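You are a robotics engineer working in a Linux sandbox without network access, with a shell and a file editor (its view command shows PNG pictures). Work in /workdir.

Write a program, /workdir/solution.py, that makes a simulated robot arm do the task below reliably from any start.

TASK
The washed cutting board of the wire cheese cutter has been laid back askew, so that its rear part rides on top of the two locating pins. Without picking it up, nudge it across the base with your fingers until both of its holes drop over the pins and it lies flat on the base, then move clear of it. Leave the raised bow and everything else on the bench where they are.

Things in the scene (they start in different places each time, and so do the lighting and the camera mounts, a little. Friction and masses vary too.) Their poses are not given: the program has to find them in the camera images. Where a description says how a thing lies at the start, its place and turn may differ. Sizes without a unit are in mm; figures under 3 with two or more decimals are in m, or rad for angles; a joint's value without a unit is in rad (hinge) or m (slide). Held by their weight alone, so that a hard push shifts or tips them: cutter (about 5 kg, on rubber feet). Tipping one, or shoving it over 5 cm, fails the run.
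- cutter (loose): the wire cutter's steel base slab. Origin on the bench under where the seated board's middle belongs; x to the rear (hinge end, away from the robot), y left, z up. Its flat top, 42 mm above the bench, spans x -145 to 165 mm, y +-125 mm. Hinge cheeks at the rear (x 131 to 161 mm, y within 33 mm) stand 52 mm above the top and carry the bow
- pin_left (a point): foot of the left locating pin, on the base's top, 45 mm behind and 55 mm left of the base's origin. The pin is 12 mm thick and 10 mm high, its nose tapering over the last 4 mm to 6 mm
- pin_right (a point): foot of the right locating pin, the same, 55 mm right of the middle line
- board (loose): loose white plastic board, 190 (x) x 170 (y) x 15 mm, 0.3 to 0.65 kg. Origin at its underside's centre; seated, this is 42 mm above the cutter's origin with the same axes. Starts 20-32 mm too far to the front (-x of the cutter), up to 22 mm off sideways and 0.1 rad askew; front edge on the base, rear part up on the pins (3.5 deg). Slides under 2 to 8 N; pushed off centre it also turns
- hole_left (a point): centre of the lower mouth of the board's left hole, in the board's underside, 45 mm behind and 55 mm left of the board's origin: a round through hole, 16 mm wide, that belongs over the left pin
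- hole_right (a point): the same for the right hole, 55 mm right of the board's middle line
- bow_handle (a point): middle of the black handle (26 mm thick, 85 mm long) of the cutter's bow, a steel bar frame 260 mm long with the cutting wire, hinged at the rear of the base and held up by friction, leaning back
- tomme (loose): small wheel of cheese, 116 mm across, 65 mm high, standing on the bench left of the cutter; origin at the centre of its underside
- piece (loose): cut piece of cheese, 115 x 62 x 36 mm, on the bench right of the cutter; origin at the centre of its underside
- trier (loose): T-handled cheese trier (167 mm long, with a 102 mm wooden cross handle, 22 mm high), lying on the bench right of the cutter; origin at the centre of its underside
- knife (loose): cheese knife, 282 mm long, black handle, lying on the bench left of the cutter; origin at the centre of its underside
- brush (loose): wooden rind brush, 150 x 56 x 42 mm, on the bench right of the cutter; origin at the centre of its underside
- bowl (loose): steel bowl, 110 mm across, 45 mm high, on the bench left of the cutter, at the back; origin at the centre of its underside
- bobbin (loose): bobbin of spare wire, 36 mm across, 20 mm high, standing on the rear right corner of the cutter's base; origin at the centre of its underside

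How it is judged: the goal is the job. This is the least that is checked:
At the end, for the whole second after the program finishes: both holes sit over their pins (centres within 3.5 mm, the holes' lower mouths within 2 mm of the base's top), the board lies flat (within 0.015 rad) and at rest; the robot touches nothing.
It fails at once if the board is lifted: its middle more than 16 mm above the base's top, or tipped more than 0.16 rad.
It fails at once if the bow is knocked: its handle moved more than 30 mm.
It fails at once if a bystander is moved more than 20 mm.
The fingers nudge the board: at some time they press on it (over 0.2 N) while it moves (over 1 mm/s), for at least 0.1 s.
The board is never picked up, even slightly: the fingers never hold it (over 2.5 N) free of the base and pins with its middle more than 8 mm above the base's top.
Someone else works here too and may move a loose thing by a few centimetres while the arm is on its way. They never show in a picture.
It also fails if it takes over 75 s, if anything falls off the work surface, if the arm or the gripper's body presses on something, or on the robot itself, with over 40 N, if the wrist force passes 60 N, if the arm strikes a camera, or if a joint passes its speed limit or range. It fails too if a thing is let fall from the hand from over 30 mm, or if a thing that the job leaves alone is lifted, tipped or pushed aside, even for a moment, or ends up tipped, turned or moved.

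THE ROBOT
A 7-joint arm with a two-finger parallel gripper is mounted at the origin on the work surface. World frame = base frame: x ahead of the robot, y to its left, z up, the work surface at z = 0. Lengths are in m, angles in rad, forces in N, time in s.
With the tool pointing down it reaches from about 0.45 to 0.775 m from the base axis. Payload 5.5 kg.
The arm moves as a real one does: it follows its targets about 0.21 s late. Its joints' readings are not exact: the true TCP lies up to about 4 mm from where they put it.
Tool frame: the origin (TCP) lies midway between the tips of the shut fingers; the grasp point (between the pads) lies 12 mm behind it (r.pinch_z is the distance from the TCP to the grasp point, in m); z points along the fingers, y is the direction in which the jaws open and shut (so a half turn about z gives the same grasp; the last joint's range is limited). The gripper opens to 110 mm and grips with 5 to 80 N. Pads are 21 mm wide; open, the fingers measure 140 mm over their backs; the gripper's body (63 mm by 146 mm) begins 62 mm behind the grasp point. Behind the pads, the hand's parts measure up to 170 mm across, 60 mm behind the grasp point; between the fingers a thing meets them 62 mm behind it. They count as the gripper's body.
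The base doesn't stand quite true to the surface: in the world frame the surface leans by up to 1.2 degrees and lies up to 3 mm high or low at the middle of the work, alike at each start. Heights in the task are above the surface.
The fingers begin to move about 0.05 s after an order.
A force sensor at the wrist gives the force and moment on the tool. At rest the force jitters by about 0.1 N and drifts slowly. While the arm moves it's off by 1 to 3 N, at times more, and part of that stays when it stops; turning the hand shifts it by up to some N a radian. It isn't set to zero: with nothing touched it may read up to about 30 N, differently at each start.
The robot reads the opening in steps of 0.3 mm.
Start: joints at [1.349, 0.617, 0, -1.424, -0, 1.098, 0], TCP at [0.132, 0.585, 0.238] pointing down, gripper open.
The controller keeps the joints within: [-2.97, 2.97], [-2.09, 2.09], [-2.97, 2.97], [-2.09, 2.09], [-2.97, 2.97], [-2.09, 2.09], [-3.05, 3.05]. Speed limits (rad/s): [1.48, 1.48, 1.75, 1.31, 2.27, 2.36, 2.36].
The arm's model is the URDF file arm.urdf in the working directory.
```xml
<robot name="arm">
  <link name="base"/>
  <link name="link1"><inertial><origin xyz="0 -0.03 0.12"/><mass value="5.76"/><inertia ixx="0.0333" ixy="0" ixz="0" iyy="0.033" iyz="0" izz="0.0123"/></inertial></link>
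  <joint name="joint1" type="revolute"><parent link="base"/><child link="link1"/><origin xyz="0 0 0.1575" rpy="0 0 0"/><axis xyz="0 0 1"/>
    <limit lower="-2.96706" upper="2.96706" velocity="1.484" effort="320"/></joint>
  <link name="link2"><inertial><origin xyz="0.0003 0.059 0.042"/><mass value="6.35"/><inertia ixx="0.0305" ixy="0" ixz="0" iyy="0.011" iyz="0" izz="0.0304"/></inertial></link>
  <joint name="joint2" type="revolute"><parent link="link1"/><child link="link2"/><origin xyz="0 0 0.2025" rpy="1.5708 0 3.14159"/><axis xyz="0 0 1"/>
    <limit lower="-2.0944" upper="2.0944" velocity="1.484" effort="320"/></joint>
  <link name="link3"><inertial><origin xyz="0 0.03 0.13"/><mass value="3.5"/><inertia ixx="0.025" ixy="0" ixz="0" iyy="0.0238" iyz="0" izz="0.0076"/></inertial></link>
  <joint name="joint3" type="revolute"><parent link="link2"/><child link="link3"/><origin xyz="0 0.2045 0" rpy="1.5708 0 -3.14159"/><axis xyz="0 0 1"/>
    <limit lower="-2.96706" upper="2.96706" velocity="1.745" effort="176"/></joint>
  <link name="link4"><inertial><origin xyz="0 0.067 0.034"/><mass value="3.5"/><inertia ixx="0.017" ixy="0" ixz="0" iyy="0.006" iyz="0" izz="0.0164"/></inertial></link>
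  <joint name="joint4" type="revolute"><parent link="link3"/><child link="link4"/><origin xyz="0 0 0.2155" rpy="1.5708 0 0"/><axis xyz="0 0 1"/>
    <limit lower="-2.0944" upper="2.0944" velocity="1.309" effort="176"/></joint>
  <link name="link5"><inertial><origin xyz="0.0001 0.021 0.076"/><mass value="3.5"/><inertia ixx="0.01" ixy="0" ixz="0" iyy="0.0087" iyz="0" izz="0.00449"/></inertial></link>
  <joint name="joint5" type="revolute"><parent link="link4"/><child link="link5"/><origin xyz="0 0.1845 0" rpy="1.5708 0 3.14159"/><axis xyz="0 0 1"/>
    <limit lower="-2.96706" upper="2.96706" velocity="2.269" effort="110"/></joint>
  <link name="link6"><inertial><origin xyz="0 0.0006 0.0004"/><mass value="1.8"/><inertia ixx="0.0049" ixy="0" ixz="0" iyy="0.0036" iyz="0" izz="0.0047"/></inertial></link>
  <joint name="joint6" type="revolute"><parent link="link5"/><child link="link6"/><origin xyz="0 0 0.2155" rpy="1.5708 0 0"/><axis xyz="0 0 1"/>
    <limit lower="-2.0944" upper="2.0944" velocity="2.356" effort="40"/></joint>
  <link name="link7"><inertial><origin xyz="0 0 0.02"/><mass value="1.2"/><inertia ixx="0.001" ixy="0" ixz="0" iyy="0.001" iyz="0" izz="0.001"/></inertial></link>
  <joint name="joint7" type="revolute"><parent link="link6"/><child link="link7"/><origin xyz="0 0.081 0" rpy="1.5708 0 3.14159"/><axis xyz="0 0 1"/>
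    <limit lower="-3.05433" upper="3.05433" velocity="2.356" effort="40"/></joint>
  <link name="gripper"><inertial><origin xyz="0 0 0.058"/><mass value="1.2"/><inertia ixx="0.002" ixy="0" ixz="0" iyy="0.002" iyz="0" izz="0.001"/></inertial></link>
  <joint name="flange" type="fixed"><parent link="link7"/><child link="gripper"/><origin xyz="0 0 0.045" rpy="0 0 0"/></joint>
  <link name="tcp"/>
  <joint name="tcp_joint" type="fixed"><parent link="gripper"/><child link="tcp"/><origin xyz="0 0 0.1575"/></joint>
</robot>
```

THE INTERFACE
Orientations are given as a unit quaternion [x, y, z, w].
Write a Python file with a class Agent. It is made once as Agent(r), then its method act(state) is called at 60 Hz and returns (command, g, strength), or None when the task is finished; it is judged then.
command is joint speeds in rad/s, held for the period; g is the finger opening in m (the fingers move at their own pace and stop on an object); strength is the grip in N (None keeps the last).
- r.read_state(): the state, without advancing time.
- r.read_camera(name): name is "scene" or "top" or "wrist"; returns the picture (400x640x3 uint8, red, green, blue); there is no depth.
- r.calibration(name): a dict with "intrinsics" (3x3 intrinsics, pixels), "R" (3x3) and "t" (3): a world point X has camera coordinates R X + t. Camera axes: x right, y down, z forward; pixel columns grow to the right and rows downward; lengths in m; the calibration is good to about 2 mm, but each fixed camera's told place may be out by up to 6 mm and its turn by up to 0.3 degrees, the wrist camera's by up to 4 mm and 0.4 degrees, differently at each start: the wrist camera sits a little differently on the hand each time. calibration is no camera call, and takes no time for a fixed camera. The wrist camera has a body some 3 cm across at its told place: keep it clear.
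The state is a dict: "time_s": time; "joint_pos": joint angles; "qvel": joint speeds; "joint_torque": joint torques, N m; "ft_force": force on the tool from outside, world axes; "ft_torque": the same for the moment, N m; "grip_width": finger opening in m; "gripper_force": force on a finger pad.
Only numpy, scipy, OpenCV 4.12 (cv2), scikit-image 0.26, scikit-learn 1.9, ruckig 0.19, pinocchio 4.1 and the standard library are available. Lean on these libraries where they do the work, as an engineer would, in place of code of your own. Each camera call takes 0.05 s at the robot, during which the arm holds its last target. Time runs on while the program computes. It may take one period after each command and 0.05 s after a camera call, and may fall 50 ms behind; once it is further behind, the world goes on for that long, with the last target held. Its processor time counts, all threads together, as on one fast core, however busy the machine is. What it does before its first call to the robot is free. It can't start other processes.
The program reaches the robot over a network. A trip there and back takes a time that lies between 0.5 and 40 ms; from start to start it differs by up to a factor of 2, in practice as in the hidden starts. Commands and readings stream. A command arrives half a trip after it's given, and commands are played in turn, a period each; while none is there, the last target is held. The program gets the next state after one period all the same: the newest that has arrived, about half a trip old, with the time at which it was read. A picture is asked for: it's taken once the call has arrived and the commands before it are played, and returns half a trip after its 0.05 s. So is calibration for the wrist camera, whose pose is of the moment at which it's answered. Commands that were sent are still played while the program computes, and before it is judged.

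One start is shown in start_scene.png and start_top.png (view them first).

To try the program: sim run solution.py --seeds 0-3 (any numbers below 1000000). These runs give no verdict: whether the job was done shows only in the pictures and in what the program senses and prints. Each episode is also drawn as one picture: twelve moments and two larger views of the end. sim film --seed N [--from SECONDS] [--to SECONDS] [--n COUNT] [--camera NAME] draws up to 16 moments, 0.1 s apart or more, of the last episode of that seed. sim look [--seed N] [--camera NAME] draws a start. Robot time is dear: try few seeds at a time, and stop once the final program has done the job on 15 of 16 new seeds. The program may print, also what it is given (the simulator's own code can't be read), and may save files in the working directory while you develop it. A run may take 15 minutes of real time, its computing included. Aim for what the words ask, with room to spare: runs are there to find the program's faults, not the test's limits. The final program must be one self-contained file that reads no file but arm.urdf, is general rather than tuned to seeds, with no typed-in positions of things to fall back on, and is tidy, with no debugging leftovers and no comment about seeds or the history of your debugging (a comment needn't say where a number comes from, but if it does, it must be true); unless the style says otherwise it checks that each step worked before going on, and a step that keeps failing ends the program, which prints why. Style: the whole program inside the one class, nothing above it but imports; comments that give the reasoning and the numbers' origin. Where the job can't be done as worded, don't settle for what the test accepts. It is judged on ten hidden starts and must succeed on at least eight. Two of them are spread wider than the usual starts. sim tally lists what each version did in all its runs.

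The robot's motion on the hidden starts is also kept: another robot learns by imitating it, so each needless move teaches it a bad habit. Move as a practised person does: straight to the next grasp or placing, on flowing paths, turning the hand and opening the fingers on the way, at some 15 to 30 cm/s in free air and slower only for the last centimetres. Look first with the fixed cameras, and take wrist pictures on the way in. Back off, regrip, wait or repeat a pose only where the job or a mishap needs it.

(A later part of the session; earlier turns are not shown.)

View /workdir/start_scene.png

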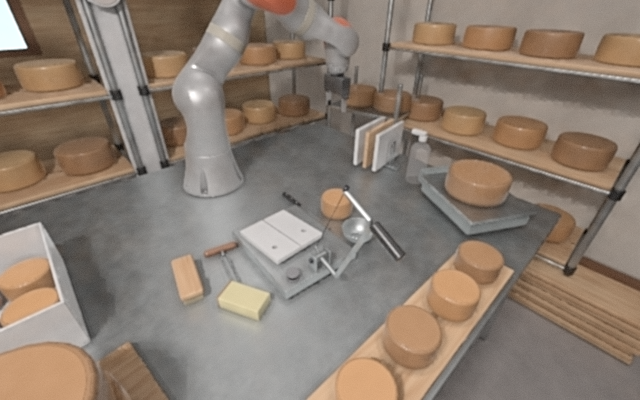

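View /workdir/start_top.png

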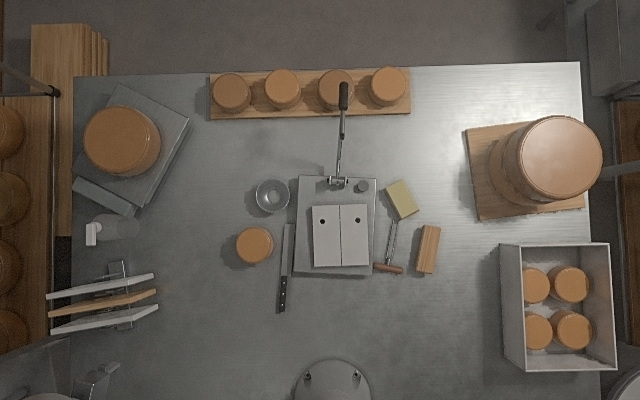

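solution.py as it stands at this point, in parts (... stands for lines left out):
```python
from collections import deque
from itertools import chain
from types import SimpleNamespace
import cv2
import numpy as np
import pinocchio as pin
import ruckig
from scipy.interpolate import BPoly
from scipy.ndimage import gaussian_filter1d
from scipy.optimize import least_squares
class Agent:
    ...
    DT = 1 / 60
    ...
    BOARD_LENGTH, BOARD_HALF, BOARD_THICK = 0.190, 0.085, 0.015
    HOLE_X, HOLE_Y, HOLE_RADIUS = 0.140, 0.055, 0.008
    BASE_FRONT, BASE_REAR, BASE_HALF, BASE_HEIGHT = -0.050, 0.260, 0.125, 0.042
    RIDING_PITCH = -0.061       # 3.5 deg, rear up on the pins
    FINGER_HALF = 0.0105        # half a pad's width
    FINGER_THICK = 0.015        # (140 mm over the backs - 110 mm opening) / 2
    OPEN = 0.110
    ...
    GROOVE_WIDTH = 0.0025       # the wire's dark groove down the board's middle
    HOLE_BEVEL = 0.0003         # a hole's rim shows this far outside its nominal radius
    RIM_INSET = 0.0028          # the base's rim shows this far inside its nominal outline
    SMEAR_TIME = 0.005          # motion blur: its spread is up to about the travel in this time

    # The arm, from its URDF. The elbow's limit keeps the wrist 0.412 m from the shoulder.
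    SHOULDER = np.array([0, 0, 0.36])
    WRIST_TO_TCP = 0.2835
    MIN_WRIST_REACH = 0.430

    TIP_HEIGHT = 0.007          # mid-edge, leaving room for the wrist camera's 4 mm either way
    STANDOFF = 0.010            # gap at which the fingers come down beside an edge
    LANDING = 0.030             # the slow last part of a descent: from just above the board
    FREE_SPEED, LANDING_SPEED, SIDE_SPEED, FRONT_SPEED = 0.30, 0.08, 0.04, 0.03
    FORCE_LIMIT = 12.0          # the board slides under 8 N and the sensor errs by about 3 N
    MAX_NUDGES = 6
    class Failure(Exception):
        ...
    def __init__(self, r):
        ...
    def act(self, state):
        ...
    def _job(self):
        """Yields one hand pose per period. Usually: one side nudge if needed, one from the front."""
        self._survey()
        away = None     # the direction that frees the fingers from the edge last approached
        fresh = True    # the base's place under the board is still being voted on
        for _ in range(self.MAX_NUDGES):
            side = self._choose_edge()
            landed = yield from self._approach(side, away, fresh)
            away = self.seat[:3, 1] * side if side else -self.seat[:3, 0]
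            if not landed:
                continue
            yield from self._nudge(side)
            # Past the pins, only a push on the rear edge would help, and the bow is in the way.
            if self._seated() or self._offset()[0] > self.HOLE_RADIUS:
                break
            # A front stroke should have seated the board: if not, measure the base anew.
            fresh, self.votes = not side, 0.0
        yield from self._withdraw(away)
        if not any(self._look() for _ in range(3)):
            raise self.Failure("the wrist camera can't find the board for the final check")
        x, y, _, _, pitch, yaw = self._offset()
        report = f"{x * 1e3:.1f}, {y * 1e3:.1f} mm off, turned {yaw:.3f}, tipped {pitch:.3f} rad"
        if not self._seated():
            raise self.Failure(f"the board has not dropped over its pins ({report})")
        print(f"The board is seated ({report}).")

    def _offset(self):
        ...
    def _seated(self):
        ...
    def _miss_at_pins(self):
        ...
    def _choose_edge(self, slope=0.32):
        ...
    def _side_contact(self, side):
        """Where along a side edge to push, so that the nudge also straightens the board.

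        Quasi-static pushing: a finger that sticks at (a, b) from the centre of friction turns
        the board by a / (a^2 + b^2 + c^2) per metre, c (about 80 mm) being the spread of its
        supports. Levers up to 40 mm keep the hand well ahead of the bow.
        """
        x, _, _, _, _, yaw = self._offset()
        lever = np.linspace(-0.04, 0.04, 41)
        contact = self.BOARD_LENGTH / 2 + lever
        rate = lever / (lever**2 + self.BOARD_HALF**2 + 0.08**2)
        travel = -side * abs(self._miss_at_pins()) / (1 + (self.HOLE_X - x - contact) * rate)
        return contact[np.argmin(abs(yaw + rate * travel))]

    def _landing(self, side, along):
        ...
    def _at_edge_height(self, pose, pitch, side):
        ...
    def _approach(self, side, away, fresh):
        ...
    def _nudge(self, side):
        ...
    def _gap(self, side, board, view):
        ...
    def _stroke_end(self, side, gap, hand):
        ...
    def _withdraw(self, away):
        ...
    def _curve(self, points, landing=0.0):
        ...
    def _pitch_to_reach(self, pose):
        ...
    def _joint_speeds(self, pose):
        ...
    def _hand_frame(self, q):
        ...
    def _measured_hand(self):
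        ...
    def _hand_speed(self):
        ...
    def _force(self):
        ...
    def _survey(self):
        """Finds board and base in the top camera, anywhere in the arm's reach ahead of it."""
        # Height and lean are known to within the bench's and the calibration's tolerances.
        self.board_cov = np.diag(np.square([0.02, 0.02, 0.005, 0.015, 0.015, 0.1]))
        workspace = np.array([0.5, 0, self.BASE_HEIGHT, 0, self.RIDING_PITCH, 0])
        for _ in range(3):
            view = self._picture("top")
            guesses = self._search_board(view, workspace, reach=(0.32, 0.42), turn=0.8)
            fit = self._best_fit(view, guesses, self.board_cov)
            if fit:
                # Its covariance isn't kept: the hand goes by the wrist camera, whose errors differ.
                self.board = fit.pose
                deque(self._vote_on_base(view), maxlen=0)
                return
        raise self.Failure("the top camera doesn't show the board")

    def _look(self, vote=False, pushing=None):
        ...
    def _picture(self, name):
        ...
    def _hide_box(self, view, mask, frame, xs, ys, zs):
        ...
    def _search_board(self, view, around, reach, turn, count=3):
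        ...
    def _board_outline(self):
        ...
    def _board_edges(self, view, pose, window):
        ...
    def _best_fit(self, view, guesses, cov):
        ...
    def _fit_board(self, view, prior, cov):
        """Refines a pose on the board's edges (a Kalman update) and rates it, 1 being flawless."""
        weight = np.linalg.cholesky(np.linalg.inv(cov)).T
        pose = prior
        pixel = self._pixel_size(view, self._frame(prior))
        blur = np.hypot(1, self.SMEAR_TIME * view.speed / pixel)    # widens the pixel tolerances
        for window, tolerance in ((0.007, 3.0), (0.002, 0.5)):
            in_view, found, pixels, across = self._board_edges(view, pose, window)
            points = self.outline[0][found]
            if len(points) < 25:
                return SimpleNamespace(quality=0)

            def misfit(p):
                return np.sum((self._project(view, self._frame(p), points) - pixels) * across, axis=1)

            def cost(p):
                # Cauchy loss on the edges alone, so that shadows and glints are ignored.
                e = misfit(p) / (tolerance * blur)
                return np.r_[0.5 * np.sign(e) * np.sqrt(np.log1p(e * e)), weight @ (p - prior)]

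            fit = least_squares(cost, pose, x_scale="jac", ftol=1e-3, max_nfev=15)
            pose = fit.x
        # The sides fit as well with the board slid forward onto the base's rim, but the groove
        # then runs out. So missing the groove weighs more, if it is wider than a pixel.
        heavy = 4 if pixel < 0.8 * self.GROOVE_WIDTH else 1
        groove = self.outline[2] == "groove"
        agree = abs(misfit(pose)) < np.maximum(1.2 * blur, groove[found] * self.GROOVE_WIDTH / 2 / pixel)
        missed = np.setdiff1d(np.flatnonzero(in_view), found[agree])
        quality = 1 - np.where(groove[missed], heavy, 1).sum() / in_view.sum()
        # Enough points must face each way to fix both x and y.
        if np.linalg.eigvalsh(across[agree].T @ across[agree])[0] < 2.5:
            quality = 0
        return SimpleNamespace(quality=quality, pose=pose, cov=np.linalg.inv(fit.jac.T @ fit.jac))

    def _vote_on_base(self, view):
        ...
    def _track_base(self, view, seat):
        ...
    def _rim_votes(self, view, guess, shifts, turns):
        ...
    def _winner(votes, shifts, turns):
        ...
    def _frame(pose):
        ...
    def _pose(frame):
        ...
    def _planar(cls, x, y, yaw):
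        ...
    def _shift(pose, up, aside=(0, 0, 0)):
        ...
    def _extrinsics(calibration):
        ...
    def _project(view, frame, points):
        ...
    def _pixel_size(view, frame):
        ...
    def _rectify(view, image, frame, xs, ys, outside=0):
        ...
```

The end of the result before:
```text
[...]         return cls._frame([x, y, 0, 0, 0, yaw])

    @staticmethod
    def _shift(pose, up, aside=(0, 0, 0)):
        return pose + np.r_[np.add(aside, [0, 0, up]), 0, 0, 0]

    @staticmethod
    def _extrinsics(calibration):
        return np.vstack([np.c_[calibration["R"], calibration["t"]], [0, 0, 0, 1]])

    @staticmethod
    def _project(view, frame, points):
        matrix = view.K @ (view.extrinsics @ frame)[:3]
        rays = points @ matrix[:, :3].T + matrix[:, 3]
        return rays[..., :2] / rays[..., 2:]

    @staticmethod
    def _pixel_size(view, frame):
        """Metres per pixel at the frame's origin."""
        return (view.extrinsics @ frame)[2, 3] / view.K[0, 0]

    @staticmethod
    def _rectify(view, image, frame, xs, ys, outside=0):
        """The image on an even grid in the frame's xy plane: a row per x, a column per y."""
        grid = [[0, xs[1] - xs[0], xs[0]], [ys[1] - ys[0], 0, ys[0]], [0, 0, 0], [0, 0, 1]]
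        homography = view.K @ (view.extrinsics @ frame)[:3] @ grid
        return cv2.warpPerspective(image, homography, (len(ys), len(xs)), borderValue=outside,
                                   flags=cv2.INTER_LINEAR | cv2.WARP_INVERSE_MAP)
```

```bash
cd /workdir; python3 - <<'E'
s=open('solution.py').read()
def rep(a,b):
    global s
    assert s.count(a)==1,(s.count(a),a)
    s=s.replace(a,b)
rep('''            if not landed:
                continue
            yield from self._nudge(side)
            # Past the pins, only a push on the rear edge would help, and the bow is in the way.
            if self._seated() or self._offset()[0] > self.HOLE_RADIUS:
                break
''','''            if not landed:
                trouble = "the fingers could not be set down safely beside the board"
                continue
            yield from self._nudge(side)
            trouble = "the board has not dropped over its pins"
            if self._seated():
                break
            if self._offset()[0] > self.HOLE_RADIUS:
                trouble = "the board is past its pins, and the bow bars the way to its rear edge"
                break
''')
rep('f"the board has not dropped over its pins ({report})"','f"{trouble} ({report})"')
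rep('''        return contact[np.argmin(abs(yaw + rate * travel))]
''','''        # Turning about the finger can swing the board to the front. At 47 mm from its seat it
        # would begin to slip off the pins, so levers that take it beyond 38 mm come last.
        too_far = np.maximum(0, abs(travel) * rate * self.BOARD_HALF - x - 0.038)
        return contact[np.lexsort((abs(yaw + rate * travel), too_far))[0]]
''')
rep('''        workspace = np.array(''','''        # The middle of the region searched, which spans the bench in front of the robot.
        workspace = np.array(''')
rep("    MIN_WRIST_REACH = 0.430\n","    MIN_WRIST_REACH = 0.430     # that, with a margin\n")
rep("        agree = abs(misfit(pose)) < np.maximum(1.2 * blur, groove[found] * self.GROOVE_WIDTH / 2 / pixel)\n","        slack = np.maximum(1.2 * blur, groove[found] * self.GROOVE_WIDTH / 2 / pixel)\n        agree = abs(misfit(pose)) < slack\n")
open('solution.py','w').write(s)
E
sed -n 222,500p solution.py; sim run solution.py --seeds 1000
```

```text
                # Don't come down blind, nor at an edge that has turned out to be the wrong one.
                if not looks and not (seen and side == self._choose_edge(0.1 if side else 0.5)):
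                    return False
            # New measurements are eased in. The landing waits for them, and for the fingers.
            for _ in range(round(3 / self.DT)):
                wanted = self._landing(side, along) - goal
                easing += 0.2 * (wanted - easing)
                correction += 0.2 * (easing - correction)
                yield pose + correction
                aimed = np.linalg.norm((wanted - correction)[:3]) < 0.005
                if left > self.LANDING or (aimed and abs(self.state["grip_width"] - opening) < 0.03):
                    break
            else:
                raise self.Failure("the fingers don't reach the opening ordered")
            if left < self.LANDING and self._force()[2] - rest_force[2] > self.FORCE_LIMIT / 2:
                yield self._measured_hand()
                return False
        seen = any(self._look() for _ in range(2))
        return seen and np.hypot(*(self._landing(side, along) - self.hand)[:2]) < 0.008

    def _nudge(self, side):
        """One slow stroke, its end point corrected by a picture every centimetre or so."""
        before, rest_force = self.board, self._force()
        # A side stroke needn't be exact, so it is checked before the arm has quite stopped.
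        top_speed, still = (self.SIDE_SPEED, 0.012) if side else (self.FRONT_SPEED, 0.004)
        target = self._stroke_end(side, self.STANDOFF, self.hand)
        speed = unseen = 0.0
        checks = 0
        for _ in range(round(6 / self.DT)):
            if np.linalg.norm(self._force() - rest_force) > self.FORCE_LIMIT:
                yield self._measured_hand()
                break
            left = np.linalg.norm((target - self.hand)[:3])
            speed = min(top_speed, speed + 0.2 * self.DT, np.sqrt(2 * 0.1 * left))
            step = min(left, speed * self.DT)
            unseen += step
            yield self.hand + (target - self.hand) * (step / left if left > step else 1)

            arrived = left < 1e-4 and self._hand_speed() < still
            if not (arrived or (unseen > 0.01 and left > 0.002)):
                continue
            unseen = 0.0
            checks += arrived
            if self._look(pushing=side):
                # Once the edge gives way, the fingers are on it, whatever the calibration says.
                gap = self._gap(side, self.board, self.view)
                touching = gap - self._gap(side, before, self.view) > 0.0015
                gap = 0.0 if touching else max(gap, 0.001)
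                # Still up at the end of a front stroke, the board is probably caught on the
                # tapers, which centre it if it is pushed on through the holes' 2 mm of play.
                if checks and not side:
                    gap += 0.002
                target = self._stroke_end(side, gap, self._pose(self.view.hand))
            there = np.hypot(*(target - self.hand)[:2]) < 0.0005
            lined_up = side and self._choose_edge(0.2) != side
            if self._seated() or checks == 3 or (arrived and (there or lined_up)):
                return
        self._look(pushing=side)

    def _gap(self, side, board, view):
        """Nominal distance from the fingers, as they were in `view`, to an edge of `board`."""
        x, y, _ = (np.linalg.inv(self._frame(board)) @ view.hand)[:3, 3]
        return side * y - self.BOARD_HALF - self.FINGER_THICK if side else -x - self.FINGER_HALF

    def _stroke_end(self, side, gap, hand):
        """The hand's pose at the end of the stroke, from its pose `hand`, `gap` off the edge."""
        x, y, _, _, _, yaw = self._offset()
        hx, hy = (np.linalg.inv(self.seat) @ np.r_[hand[:3], 1])[:2]
        turn = hand[5] - self._pose(self.seat)[5]
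        if side:
            end = self._planar(hx, hy - side * gap - self._miss_at_pins(), turn)
        else:
            # The hand keeps its place on the board while the board goes to its seat. With both
            # fingers on the edge, only the camera's 0.4 deg can remain of the angle between them.
            hx, hy = (np.linalg.inv(self._planar(x, y, yaw)) @ [hx, hy, 0, 1])[:2]
            end = self._planar(hx + gap, hy, np.clip(turn - yaw, -0.008, 0.008))
        return self._at_edge_height(self._pose(self.seat @ end), self.hand[4], side)

    def _withdraw(self, away):
        start = self.hand
        points = [start, self._shift(start, 0.005, 0.02 * away),
                  self._shift(start, 0.11, 0.015 * away)]
        for pose, _ in self._curve(points):
            yield pose

    # ------------------------------------------------------------------ motion

    def _curve(self, points, landing=0.0):
        """Yields (pose, distance left) along a Bezier curve, its last `landing` m slowly."""
        curve = BPoly(np.array(points)[:, None], [0, 1])
        u = np.linspace(0, 1, 400)
        arc = np.r_[0, np.cumsum(np.linalg.norm(np.diff(curve(u)[:, :3], axis=0), axis=1))]
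        stages = [(arc[-1], 0.0, self.FREE_SPEED)]
        if landing:
            stages = [(arc[-1] - landing, 0.98 * self.LANDING_SPEED, self.FREE_SPEED),
                      (arc[-1], 0.0, self.LANDING_SPEED)]
        timer = ruckig.Ruckig(1, self.DT)
        now, out = ruckig.InputParameter(1), ruckig.OutputParameter(1)
        now.current_position, now.max_acceleration, now.max_jerk = [0.0], [0.65], [5.0]
        for end, end_speed, top_speed in stages:
            now.target_position, now.target_velocity = [end], [end_speed]
            now.max_velocity = [top_speed]
            working = True
            while working:
                working = timer.update(now, out) == ruckig.Result.Working
                out.pass_to_input(now)
                done = out.new_position[0]
                yield curve(np.interp(done, arc, u)), arc[-1] - done

    def _pitch_to_reach(self, pose):
        """Near the robot the elbow can't fold enough: the least outward lean that spares it."""
        pitch = np.linspace(0, 0.6, 31)
        lean = np.c_[np.outer(np.sin(pitch), [np.cos(pose[5]), np.sin(pose[5])]), np.cos(pitch)]
        reach = np.linalg.norm(pose[:3] + self.WRIST_TO_TCP * lean - self.SHOULDER, axis=1)
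        return np.interp(self.MIN_WRIST_REACH, np.maximum.accumulate(reach), pitch)

    def _joint_speeds(self, pose):
        """One Newton step of inverse kinematics per period; joint 3 rests, so the elbow stays up."""
        goal = self._frame(np.r_[pose[:4], max(pose[4], self._pitch_to_reach(pose)), pose[5]])
        now = self._hand_frame(self.q)
        error = np.r_[goal[:3, 3] - now[:3, 3], pin.log3(goal[:3, :3] @ now[:3, :3].T)]
        jacobian = pin.computeFrameJacobian(
            self.model, self.data, self.q, self.tcp, pin.LOCAL_WORLD_ALIGNED)
        jacobian[:, 2] = 0
        speeds = np.linalg.lstsq(jacobian, error, rcond=1e-3)[0] / self.DT
        speeds /= max(1, np.max(abs(speeds) / (0.8 * self.model.velocityLimit)))
        limit = self.model.upperPositionLimit - 0.015
        q = np.clip(self.q + speeds * self.DT, -limit, limit)
        speeds, self.q = (q - self.q) / self.DT, q
        return speeds

    def _hand_frame(self, q):
        pin.framesForwardKinematics(self.model, self.data, np.asarray(q))
        return self.data.oMf[self.tcp].homogeneous @ np.diag([-1.0, 1, -1, 1])

    def _measured_hand(self):
        return self._pose(self._hand_frame(self.state["joint_pos"]))

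    def _hand_speed(self):
        old, new = self.history[max(-4, -len(self.history))], self.history[-1]
        moved = (self._hand_frame(new["joint_pos"]) - self._hand_frame(old["joint_pos"]))[:3, 3]
        return np.linalg.norm(moved) / max(new["time_s"] - old["time_s"], self.DT)

    def _force(self):
        return np.mean([state["ft_force"] for state in list(self.history)[-3:]], axis=0)

    # ------------------------------------------------------------------ seeing

    def _survey(self):
        """Finds board and base in the top camera, anywhere in the arm's reach ahead of it."""
        # Height and lean are known to within the bench's and the calibration's tolerances.
        self.board_cov = np.diag(np.square([0.02, 0.02, 0.005, 0.015, 0.015, 0.1]))
        # The middle of the region searched, which spans the bench in front of the robot.
        workspace = np.array([0.5, 0, self.BASE_HEIGHT, 0, self.RIDING_PITCH, 0])
        for _ in range(3):
            view = self._picture("top")
            guesses = self._search_board(view, workspace, reach=(0.32, 0.42), turn=0.8)
            fit = self._best_fit(view, guesses, self.board_cov)
            if fit:
                # Its covariance isn't kept: the hand goes by the wrist camera, whose errors differ.
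                self.board = fit.pose
                deque(self._vote_on_base(view), maxlen=0)
                return
        raise self.Failure("the top camera doesn't show the board")

    def _look(self, vote=False, pushing=None):
        """Updates board and seat from a wrist picture. Returns whether it showed the board.

        Until the fingers reach it, the board keeps its place on the base, and all pictures
        `vote` on that place. While they are `pushing` an edge, it is the base that stays put.
        """
        deque(self.counting, maxlen=0)
        view = self._picture("wrist")
        expected = self._frame(self.board)
        if pushing is not None:
            shove = max(0.0, -self._gap(pushing, self.board, view))
            expected = expected @ self._planar(0 if pushing else shove, -pushing * shove, 0)
        expected = self._pose(expected)
        guesses = chain([expected], self._search_board(view, expected, (0.016, 0.016), 0.06, count=1))
        if pushing is None:
            guesses = chain(guesses, self._search_board(view, expected, (0.072, 0.072), 0.24))

        # Height and lean carry over between pictures, but for timing and joint errors.
        # The pitch is left free once the holes are near enough to the pins to drop.
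        may_drop = (np.linalg.inv(self.seat) @ self._frame(expected))[0, 3] > -0.012
        drift = [0.02, 0.02, 0.0003 + 0.005 * view.speed, 0.004, 0.04 if may_drop else 0.003, 0.1]
        cov = self.board_cov + np.diag(np.square(drift))
        fit = self._best_fit(view, guesses, cov)
        if not fit:
            return False
        if pushing is not None:
            # A pushed board turns about the fingers; a fit that has it jump past them is wrong.
            was, now = (np.linalg.inv(self._frame(p)) @ view.hand for p in (expected, fit.pose))
            if np.hypot(*(now - was)[:2, 3]) > 0.009:
                return False
        # A jump beyond the cameras' disagreement, with no finger on the board, means that
        # someone has moved things, so the earlier votes count for less.
        jump = np.hypot(*(fit.pose - expected)[:2])
        jumped = pushing is None and jump > (0.009 if self.view else 0.02)
        if jumped:
            self.votes *= 0.3

        carried = self._frame(fit.pose) @ np.linalg.inv(self._frame(self.board)) @ self.seat
        self.board, self.board_cov, self.view = fit.pose, fit.cov, view
        if vote:
            self.seat, self.counting = carried, self._vote_on_base(view)
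        else:
            # After a jump, the base's rim shows whether it went along with the board.
            seats = [carried, self.seat] if jumped else [self.seat]
            _, self.seat = max((self._track_base(view, seat) for seat in seats), key=lambda t: t[0])
        return True

    def _picture(self, name):
        """A picture with its camera's pose and the mask of what the hand doesn't hide."""
        colour = self.r.read_camera(name).astype(np.float32)
        view = SimpleNamespace(colour=colour, speed=0.0, mask=np.zeros(colour.shape[:2], np.uint8))
        view.log = cv2.log(cv2.cvtColor(colour, cv2.COLOR_RGB2GRAY) + 20)
        view.mask[3:-3, 3:-3] = 1
        if name != "wrist":
            told = self.r.calibration(name)
            view.K, view.extrinsics = told["intrinsics"], self._extrinsics(told)
            return view

        # The exposure is at the start of the call's 0.05 s, and the arm moves on meanwhile.
        self.state = self.r.read_state()
        self.history.append(self.state)
        times = [state["time_s"] for state in self.history]
        joints = np.transpose([state["joint_pos"] for state in self.history])
        view.hand = self._hand_frame([np.interp(times[-1] - 0.05, times, q) for q in joints])
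        view.speed = self._hand_speed()
        view.K = self.wrist["intrinsics"]
        view.extrinsics = self.camera_from_hand @ np.linalg.inv(view.hand)

        # The two fingers and the gripper's body, oversize for the camera's mounting error.
        inner = self.state["grip_width"] / 2 - 0.005
        across = np.array([inner, inner + self.FINGER_THICK + 0.01])
        half = self.FINGER_HALF + 0.005
        for box in [((-half, half), across, (0, 0.075)), ((-half, half), -across, (0, 0.075)),
                    ((-0.032, 0.032), (-0.09, 0.09), (0.07, 0.075))]:
            self._hide_box(view, view.mask, view.hand, *box)
        return view

    def _hide_box(self, view, mask, frame, xs, ys, zs):
        corners = np.array([(x, y, z) for x in xs for y in ys for z in zs])
        hull = cv2.convexHull(self._project(view, frame, corners).round().astype(np.int32))
        cv2.fillConvexPoly(mask, hull, 0)

    def _search_board(self, view, around, reach, turn, count=3):
        """Yields the `count` poses near `around` at which the board's plan best matches the picture."""
        cell = 0.004
        x, y = np.meshgrid(np.arange(-28, 29) * cell, np.arange(-26, 27) * cell, indexing="ij")
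        middle = self.BOARD_LENGTH / 2
        inside = np.minimum.reduce([
            middle - abs(x), self.BOARD_HALF - abs(y),
            np.hypot(x + middle - self.HOLE_X, abs(y) - self.HOLE_Y) - self.HOLE_RADIUS])
        plan = np.clip(inside / cell + 0.5, 0, 1).astype(np.float32)
        plan[y == 0] *= -0.5    # the groove, overdrawn: it tells the board from the base's outline
        plan = np.pad(plan - cv2.GaussianBlur(plan, (0, 0), 1.5), ((7, 7), (9, 9)))
        radius = len(plan) // 2

        centre = self._frame(around) @ [middle, 0, self.BOARD_THICK, 1]
        plane = self._frame([*centre[:3], 0, 0, around[5]])
        nx, ny = (round(extent / cell) for extent in reach)
        xs, ys = (np.arange(-n - radius, n + radius + 1) * cell for n in (nx, ny))
        smooth = cv2.GaussianBlur(view.log, (0, 0), 0.35 * cell / self._pixel_size(view, plane))
        flat = self._rectify(view, smooth, plane, xs, ys)
        seen = self._rectify(view, view.mask, plane, xs, ys).astype(np.float32)
        local = cv2.GaussianBlur(flat * seen, (0, 0), 1.5) / (
            cv2.GaussianBlur(seen, (0, 0), 1.5) + 1e-6)
        # Saturating the contrast keeps glare on the steel from outweighing the board's shape.
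        detail = np.tanh((flat - local) / 0.08) * seen

        angles = np.arange(-turn, turn + 0.015, 0.03)
        spins = (cv2.getRotationMatrix2D((radius, radius), a, 1) for a in np.degrees(angles))
        plans = (cv2.warpAffine(plan, spin, plan.shape) for spin in spins)
        scores = np.array([cv2.matchTemplate(detail, turned, cv2.TM_CCORR) for turned in plans])
        for rank in range(count):
            a, row, column = np.unravel_index(scores.argmax(), scores.shape)
            scores[:, max(row - 2, 0):row + 3, max(column - 2, 0):column + 3] = -np.inf
seed 1000: ran (11.18 s, 0.12 s of it while the program computed)
  peaks (forces smoothed over 0.04 s; joint_speed as a share of its limit): {'wrist_N': 2.71, 'joint_speed': 0.46}
  printed:
    The board is seated (1.5, 0.7 mm off, turned -0.004, tipped 0.005 rad).
seed 1000 drawn, picture: /workdir/pics/film_25_1000.png
1 run
```

```bash
cd /workdir; sim run solution.py --seeds 1001-1007; cat > ends.py <<'E'
import sys,glob,cv2,numpy as np,os
o=[]
for s in sys.argv[1:]:
    im=cv2.imread(max(glob.glob('pics/film_*_%s.png'%s),key=os.path.getmtime))[675:]
    a=cv2.resize(im[:,:600],(470,360));b=cv2.resize(im[150:370,760:1060],(490,360),interpolation=cv2.INTER_CUBIC);cv2.putText(b,s,(5,25),0,.8,(0,255,255),2);o.append(np.hstack([a,b]))
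cv2.imwrite('a.png',np.vstack([np.hstack(o[i:i+2]) for i in range(0,len(o),2)]))
E
python3 ends.py $(seq 1000 1007)
```

View /workdir/a.png

```text
seed 1001: ran (11.03 s, 0.16 s of it while the program computed)
  peaks (forces smoothed over 0.04 s; joint_speed as a share of its limit): {'wrist_N': 2.87, 'joint_speed': 0.42}
  printed:
    The board is seated (1.1, 0.1 mm off, turned 0.003, tipped -0.003 rad).
seed 1002: ran (11.52 s, 0.39 s of it while the program computed)
  peaks (forces smoothed over 0.04 s; joint_speed as a share of its limit): {'wrist_N': 3.32, 'joint_speed': 0.49}
  printed:
    The board is seated (1.3, 0.7 mm off, turned 0.003, tipped -0.006 rad).
seed 1003: ran (8.38 s, 0.13 s of it while the program computed)
  peaks (forces smoothed over 0.04 s; joint_speed as a share of its limit): {'wrist_N': 2.94, 'joint_speed': 0.5}
  printed:
    The board is seated (0.7, 0.8 mm off, turned -0.003, tipped 0.006 rad).
seed 1004: ran (12.04 s, 0.14 s of it while the program computed)
  peaks (forces smoothed over 0.04 s; joint_speed as a share of its limit): {'wrist_N': 2.61, 'joint_speed': 0.48}
  printed:
    The board is seated (0.2, -0.3 mm off, turned 0.000, tipped 0.002 rad).
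seed 1005: ran (10.88 s, 0.23 s of it while the program computed)
  peaks (forces smoothed over 0.04 s; joint_speed as a share of its limit): {'wrist_N': 3.31, 'joint_speed': 0.47}
  printed:
    The board is seated (1.0, 0.2 mm off, turned 0.007, tipped 0.003 rad).
seed 1006: ran (7.5 s, 0.24 s of it while the program computed)
  peaks (forces smoothed over 0.04 s; joint_speed as a share of its limit): {'wrist_N': 3.58, 'joint_speed': 0.49}
  printed:
    The board is seated (0.4, 0.2 mm off, turned 0.001, tipped 0.004 rad).
seed 1007: ran (7.22 s, 0.1 s of it while the program computed)
  peaks (forces smoothed over 0.04 s; joint_speed as a share of its limit): {'wrist_N': 2.83, 'joint_speed': 0.49}
  printed:
    The board is seated (0.5, 0.3 mm off, turned -0.001, tipped 0.001 rad).
seed 1001 drawn, picture: /workdir/pics/film_32_1001.png
seed 1002 drawn, picture: /workdir/pics/film_32_1002.png
seed 1003 drawn, picture: /workdir/pics/film_32_1003.png
seed 1004 drawn, picture: /workdir/pics/film_32_1004.png
seed 1005 drawn, picture: /workdir/pics/film_32_1005.png
seed 1006 drawn, picture: /workdir/pics/film_32_1006.png
seed 1007 drawn, picture: /workdir/pics/film_32_1007.png
7 run
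```

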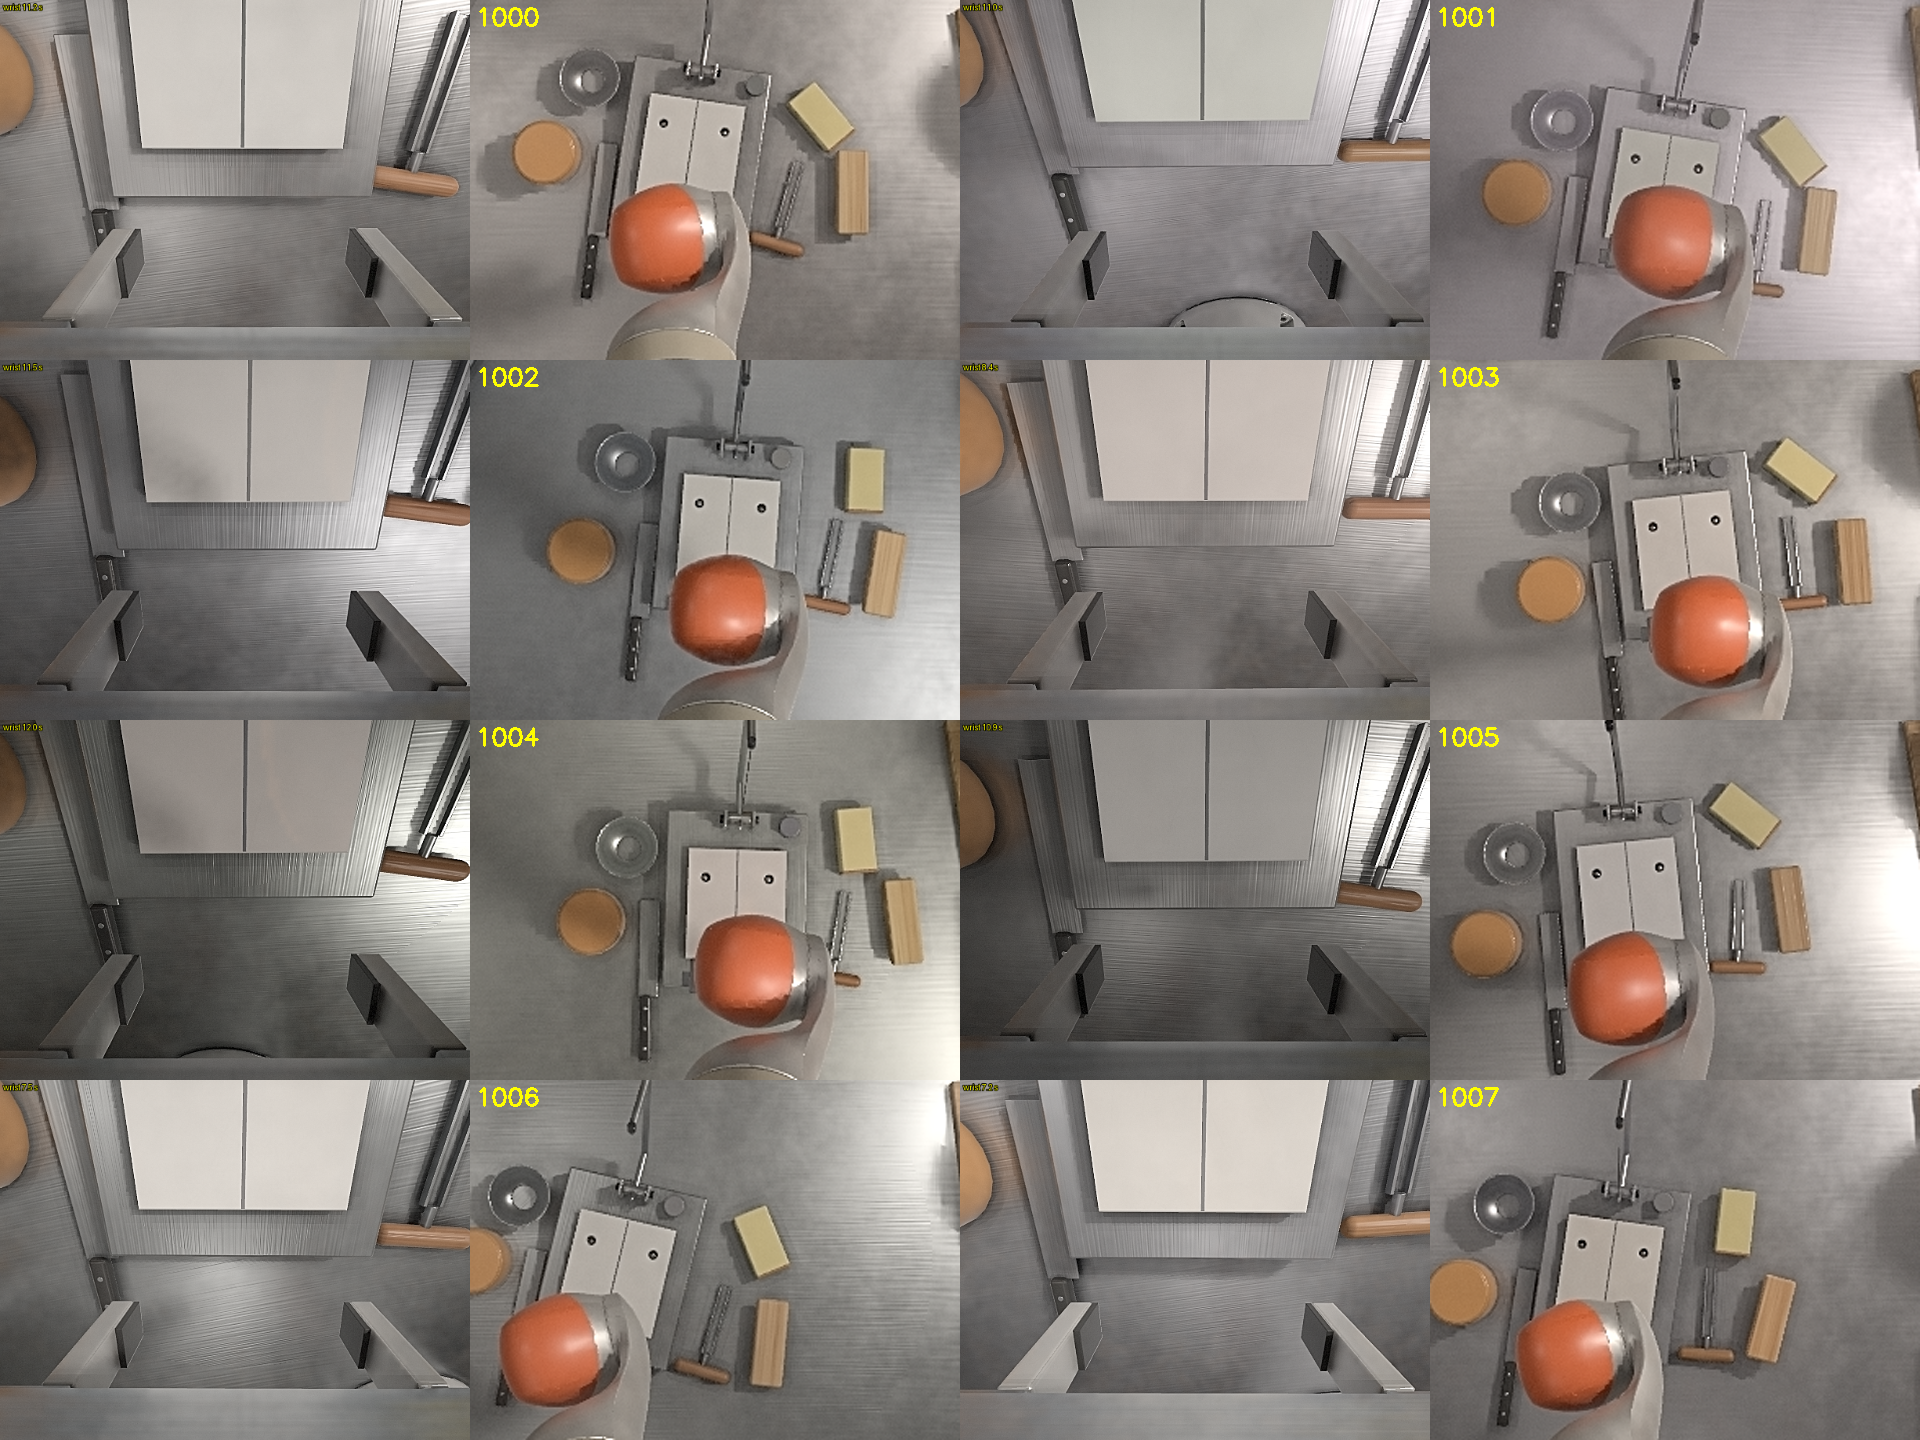

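```bash
cd /workdir; sim run solution.py --seeds 1008-1015 | grep -v drawn; python3 ends.py $(seq 1008 1015); sim tally
```

View /workdir/a.png

```text
seed 1008: ran (10.87 s, 0.13 s of it while the program computed)
  peaks (forces smoothed over 0.04 s; joint_speed as a share of its limit): {'wrist_N': 2.86, 'joint_speed': 0.43}
  printed:
    The board is seated (0.7, 0.6 mm off, turned -0.001, tipped -0.000 rad).
seed 1009: ran (7.89 s, 0.13 s of it while the program computed)
  peaks (forces smoothed over 0.04 s; joint_speed as a share of its limit): {'wrist_N': 2.82, 'joint_speed': 0.52}
  printed:
    The board is seated (0.5, 0.5 mm off, turned -0.003, tipped 0.007 rad).
seed 1010: ran (12.1 s, 0.43 s of it while the program computed)
  peaks (forces smoothed over 0.04 s; joint_speed as a share of its limit): {'wrist_N': 3.35, 'joint_speed': 0.68}
  printed:
    The board is seated (1.6, -0.2 mm off, turned 0.007, tipped -0.006 rad).
seed 1011: ran (8.07 s, 0.14 s of it while the program computed)
  peaks (forces smoothed over 0.04 s; joint_speed as a share of its limit): {'wrist_N': 2.87, 'joint_speed': 0.46}
  printed:
    The board is seated (-0.1, 0.4 mm off, turned -0.006, tipped 0.001 rad).
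seed 1012: ran (10.57 s, 0.1 s of it while the program computed)
  peaks (forces smoothed over 0.04 s; joint_speed as a share of its limit): {'wrist_N': 2.91, 'joint_speed': 0.52}
  printed:
    The board is seated (1.2, 0.7 mm off, turned -0.002, tipped 0.004 rad).
seed 1013: ran (7.91 s, 0.1 s of it while the program computed)
  peaks (forces smoothed over 0.04 s; joint_speed as a share of its limit): {'wrist_N': 3.09, 'joint_speed': 0.53}
  printed:
    The board is seated (1.6, -0.0 mm off, turned -0.002, tipped 0.002 rad).
seed 1014: ran (11.12 s, 0.13 s of it while the program computed)
  peaks (forces smoothed over 0.04 s; joint_speed as a share of its limit): {'wrist_N': 2.96, 'joint_speed': 0.44}
  printed:
    The board is seated (0.3, 0.8 mm off, turned -0.003, tipped -0.009 rad).
seed 1015: ran (7.7 s, 0.12 s of it while the program computed)
  peaks (forces smoothed over 0.04 s; joint_speed as a share of its limit): {'wrist_N': 3.41, 'joint_speed': 0.55}
  printed:
    The board is seated (-0.5, -0.4 mm off, turned 0.021, tipped 0.003 rad).
8 run
version 1, probe.py: 1 runs, on seeds 0; peak wrist force 0 N, highest fall 0 mm, largest shift of a thing to be left alone 0 mm
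version 2, probe2.py: 3 runs, on seeds 0-2; peak wrist force 3 N, highest fall 0 mm, largest shift of a thing to be left alone 0 mm
version 3, dev.py: 3 runs, on seeds 0-2; peak wrist force 22 N, highest fall 1 mm, largest shift of a thing to be left alone 1 mm
version 4, dev.py: 5 runs, on seeds 2-6; peak wrist force 0 N, highest fall 0 mm, largest shift of a thing to be left alone 0 mm
version 5, dev.py: 5 runs, on seeds 2-6; peak wrist force 3 N, highest fall 1 mm, largest shift of a thing to be left alone 0 mm
version 6, dev.py: 4 runs, on seeds 512,521,526,530; peak wrist force 6 N, highest fall 1 mm, largest shift of a thing to be left alone 0 mm
version 7, dev.py: 1 runs, on seeds 512; peak wrist force 3 N, highest fall 1 mm, largest shift of a thing to be left alone 0 mm
version 8, dev.py: 1 runs, on seeds 504; peak wrist force 3 N, highest fall 1 mm, largest shift of a thing to be left alone 0 mm
version 9, dev.py: 1 runs, on seeds 507; peak wrist force 4 N, highest fall 1 mm, largest shift of a thing to be left alone 0 mm
version 10, solution.py as it stands: 16 runs, on seeds 1000-1015; peak wrist force 4 N, highest fall 1 mm, largest shift of a thing to be left alone 0 mm
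```

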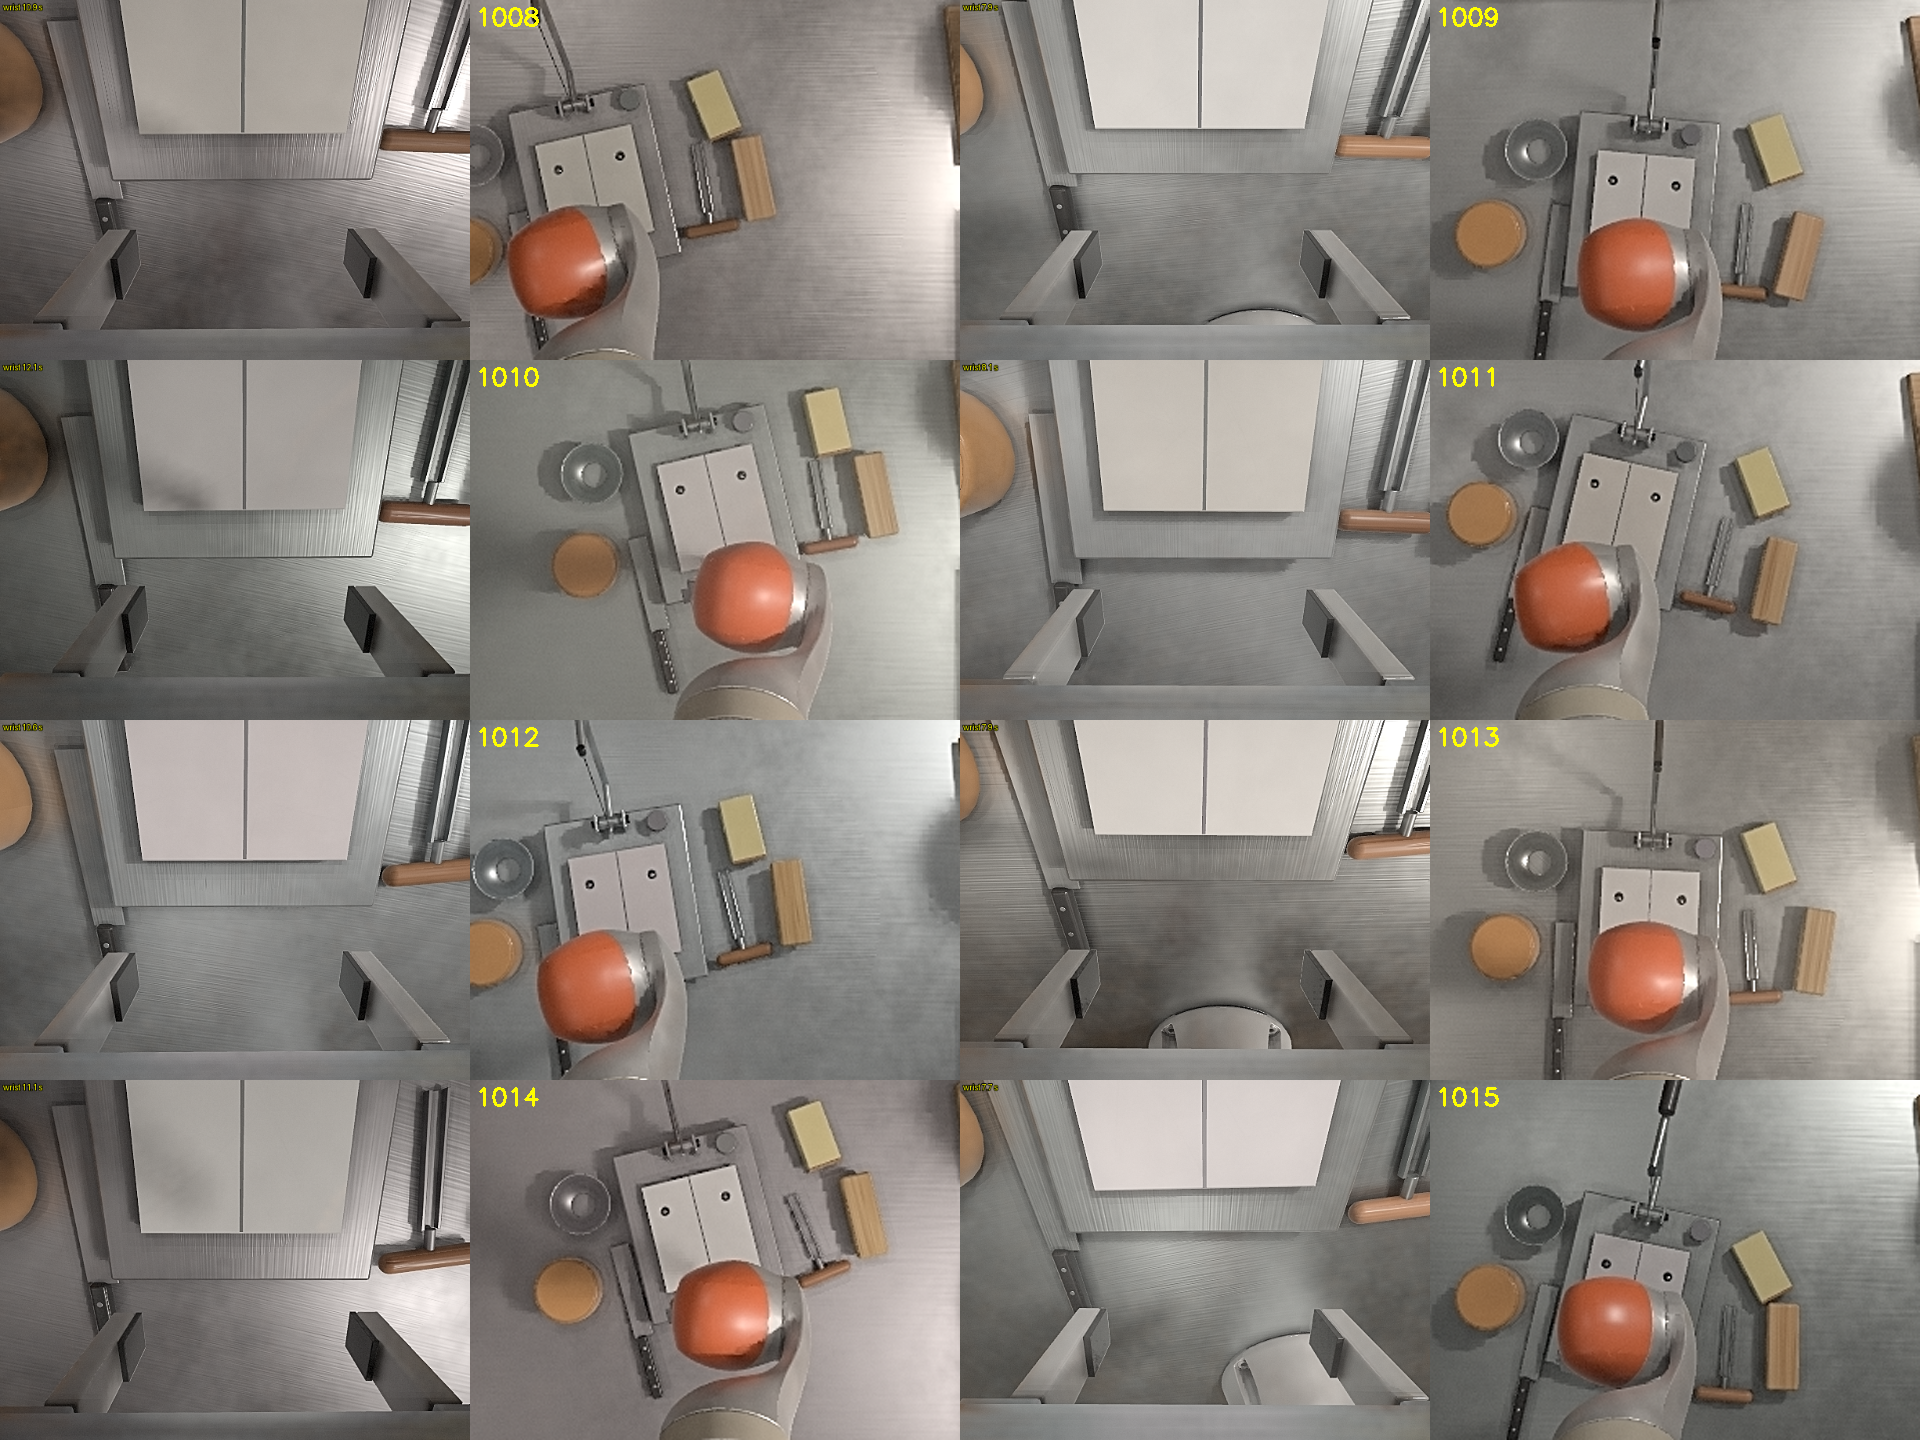

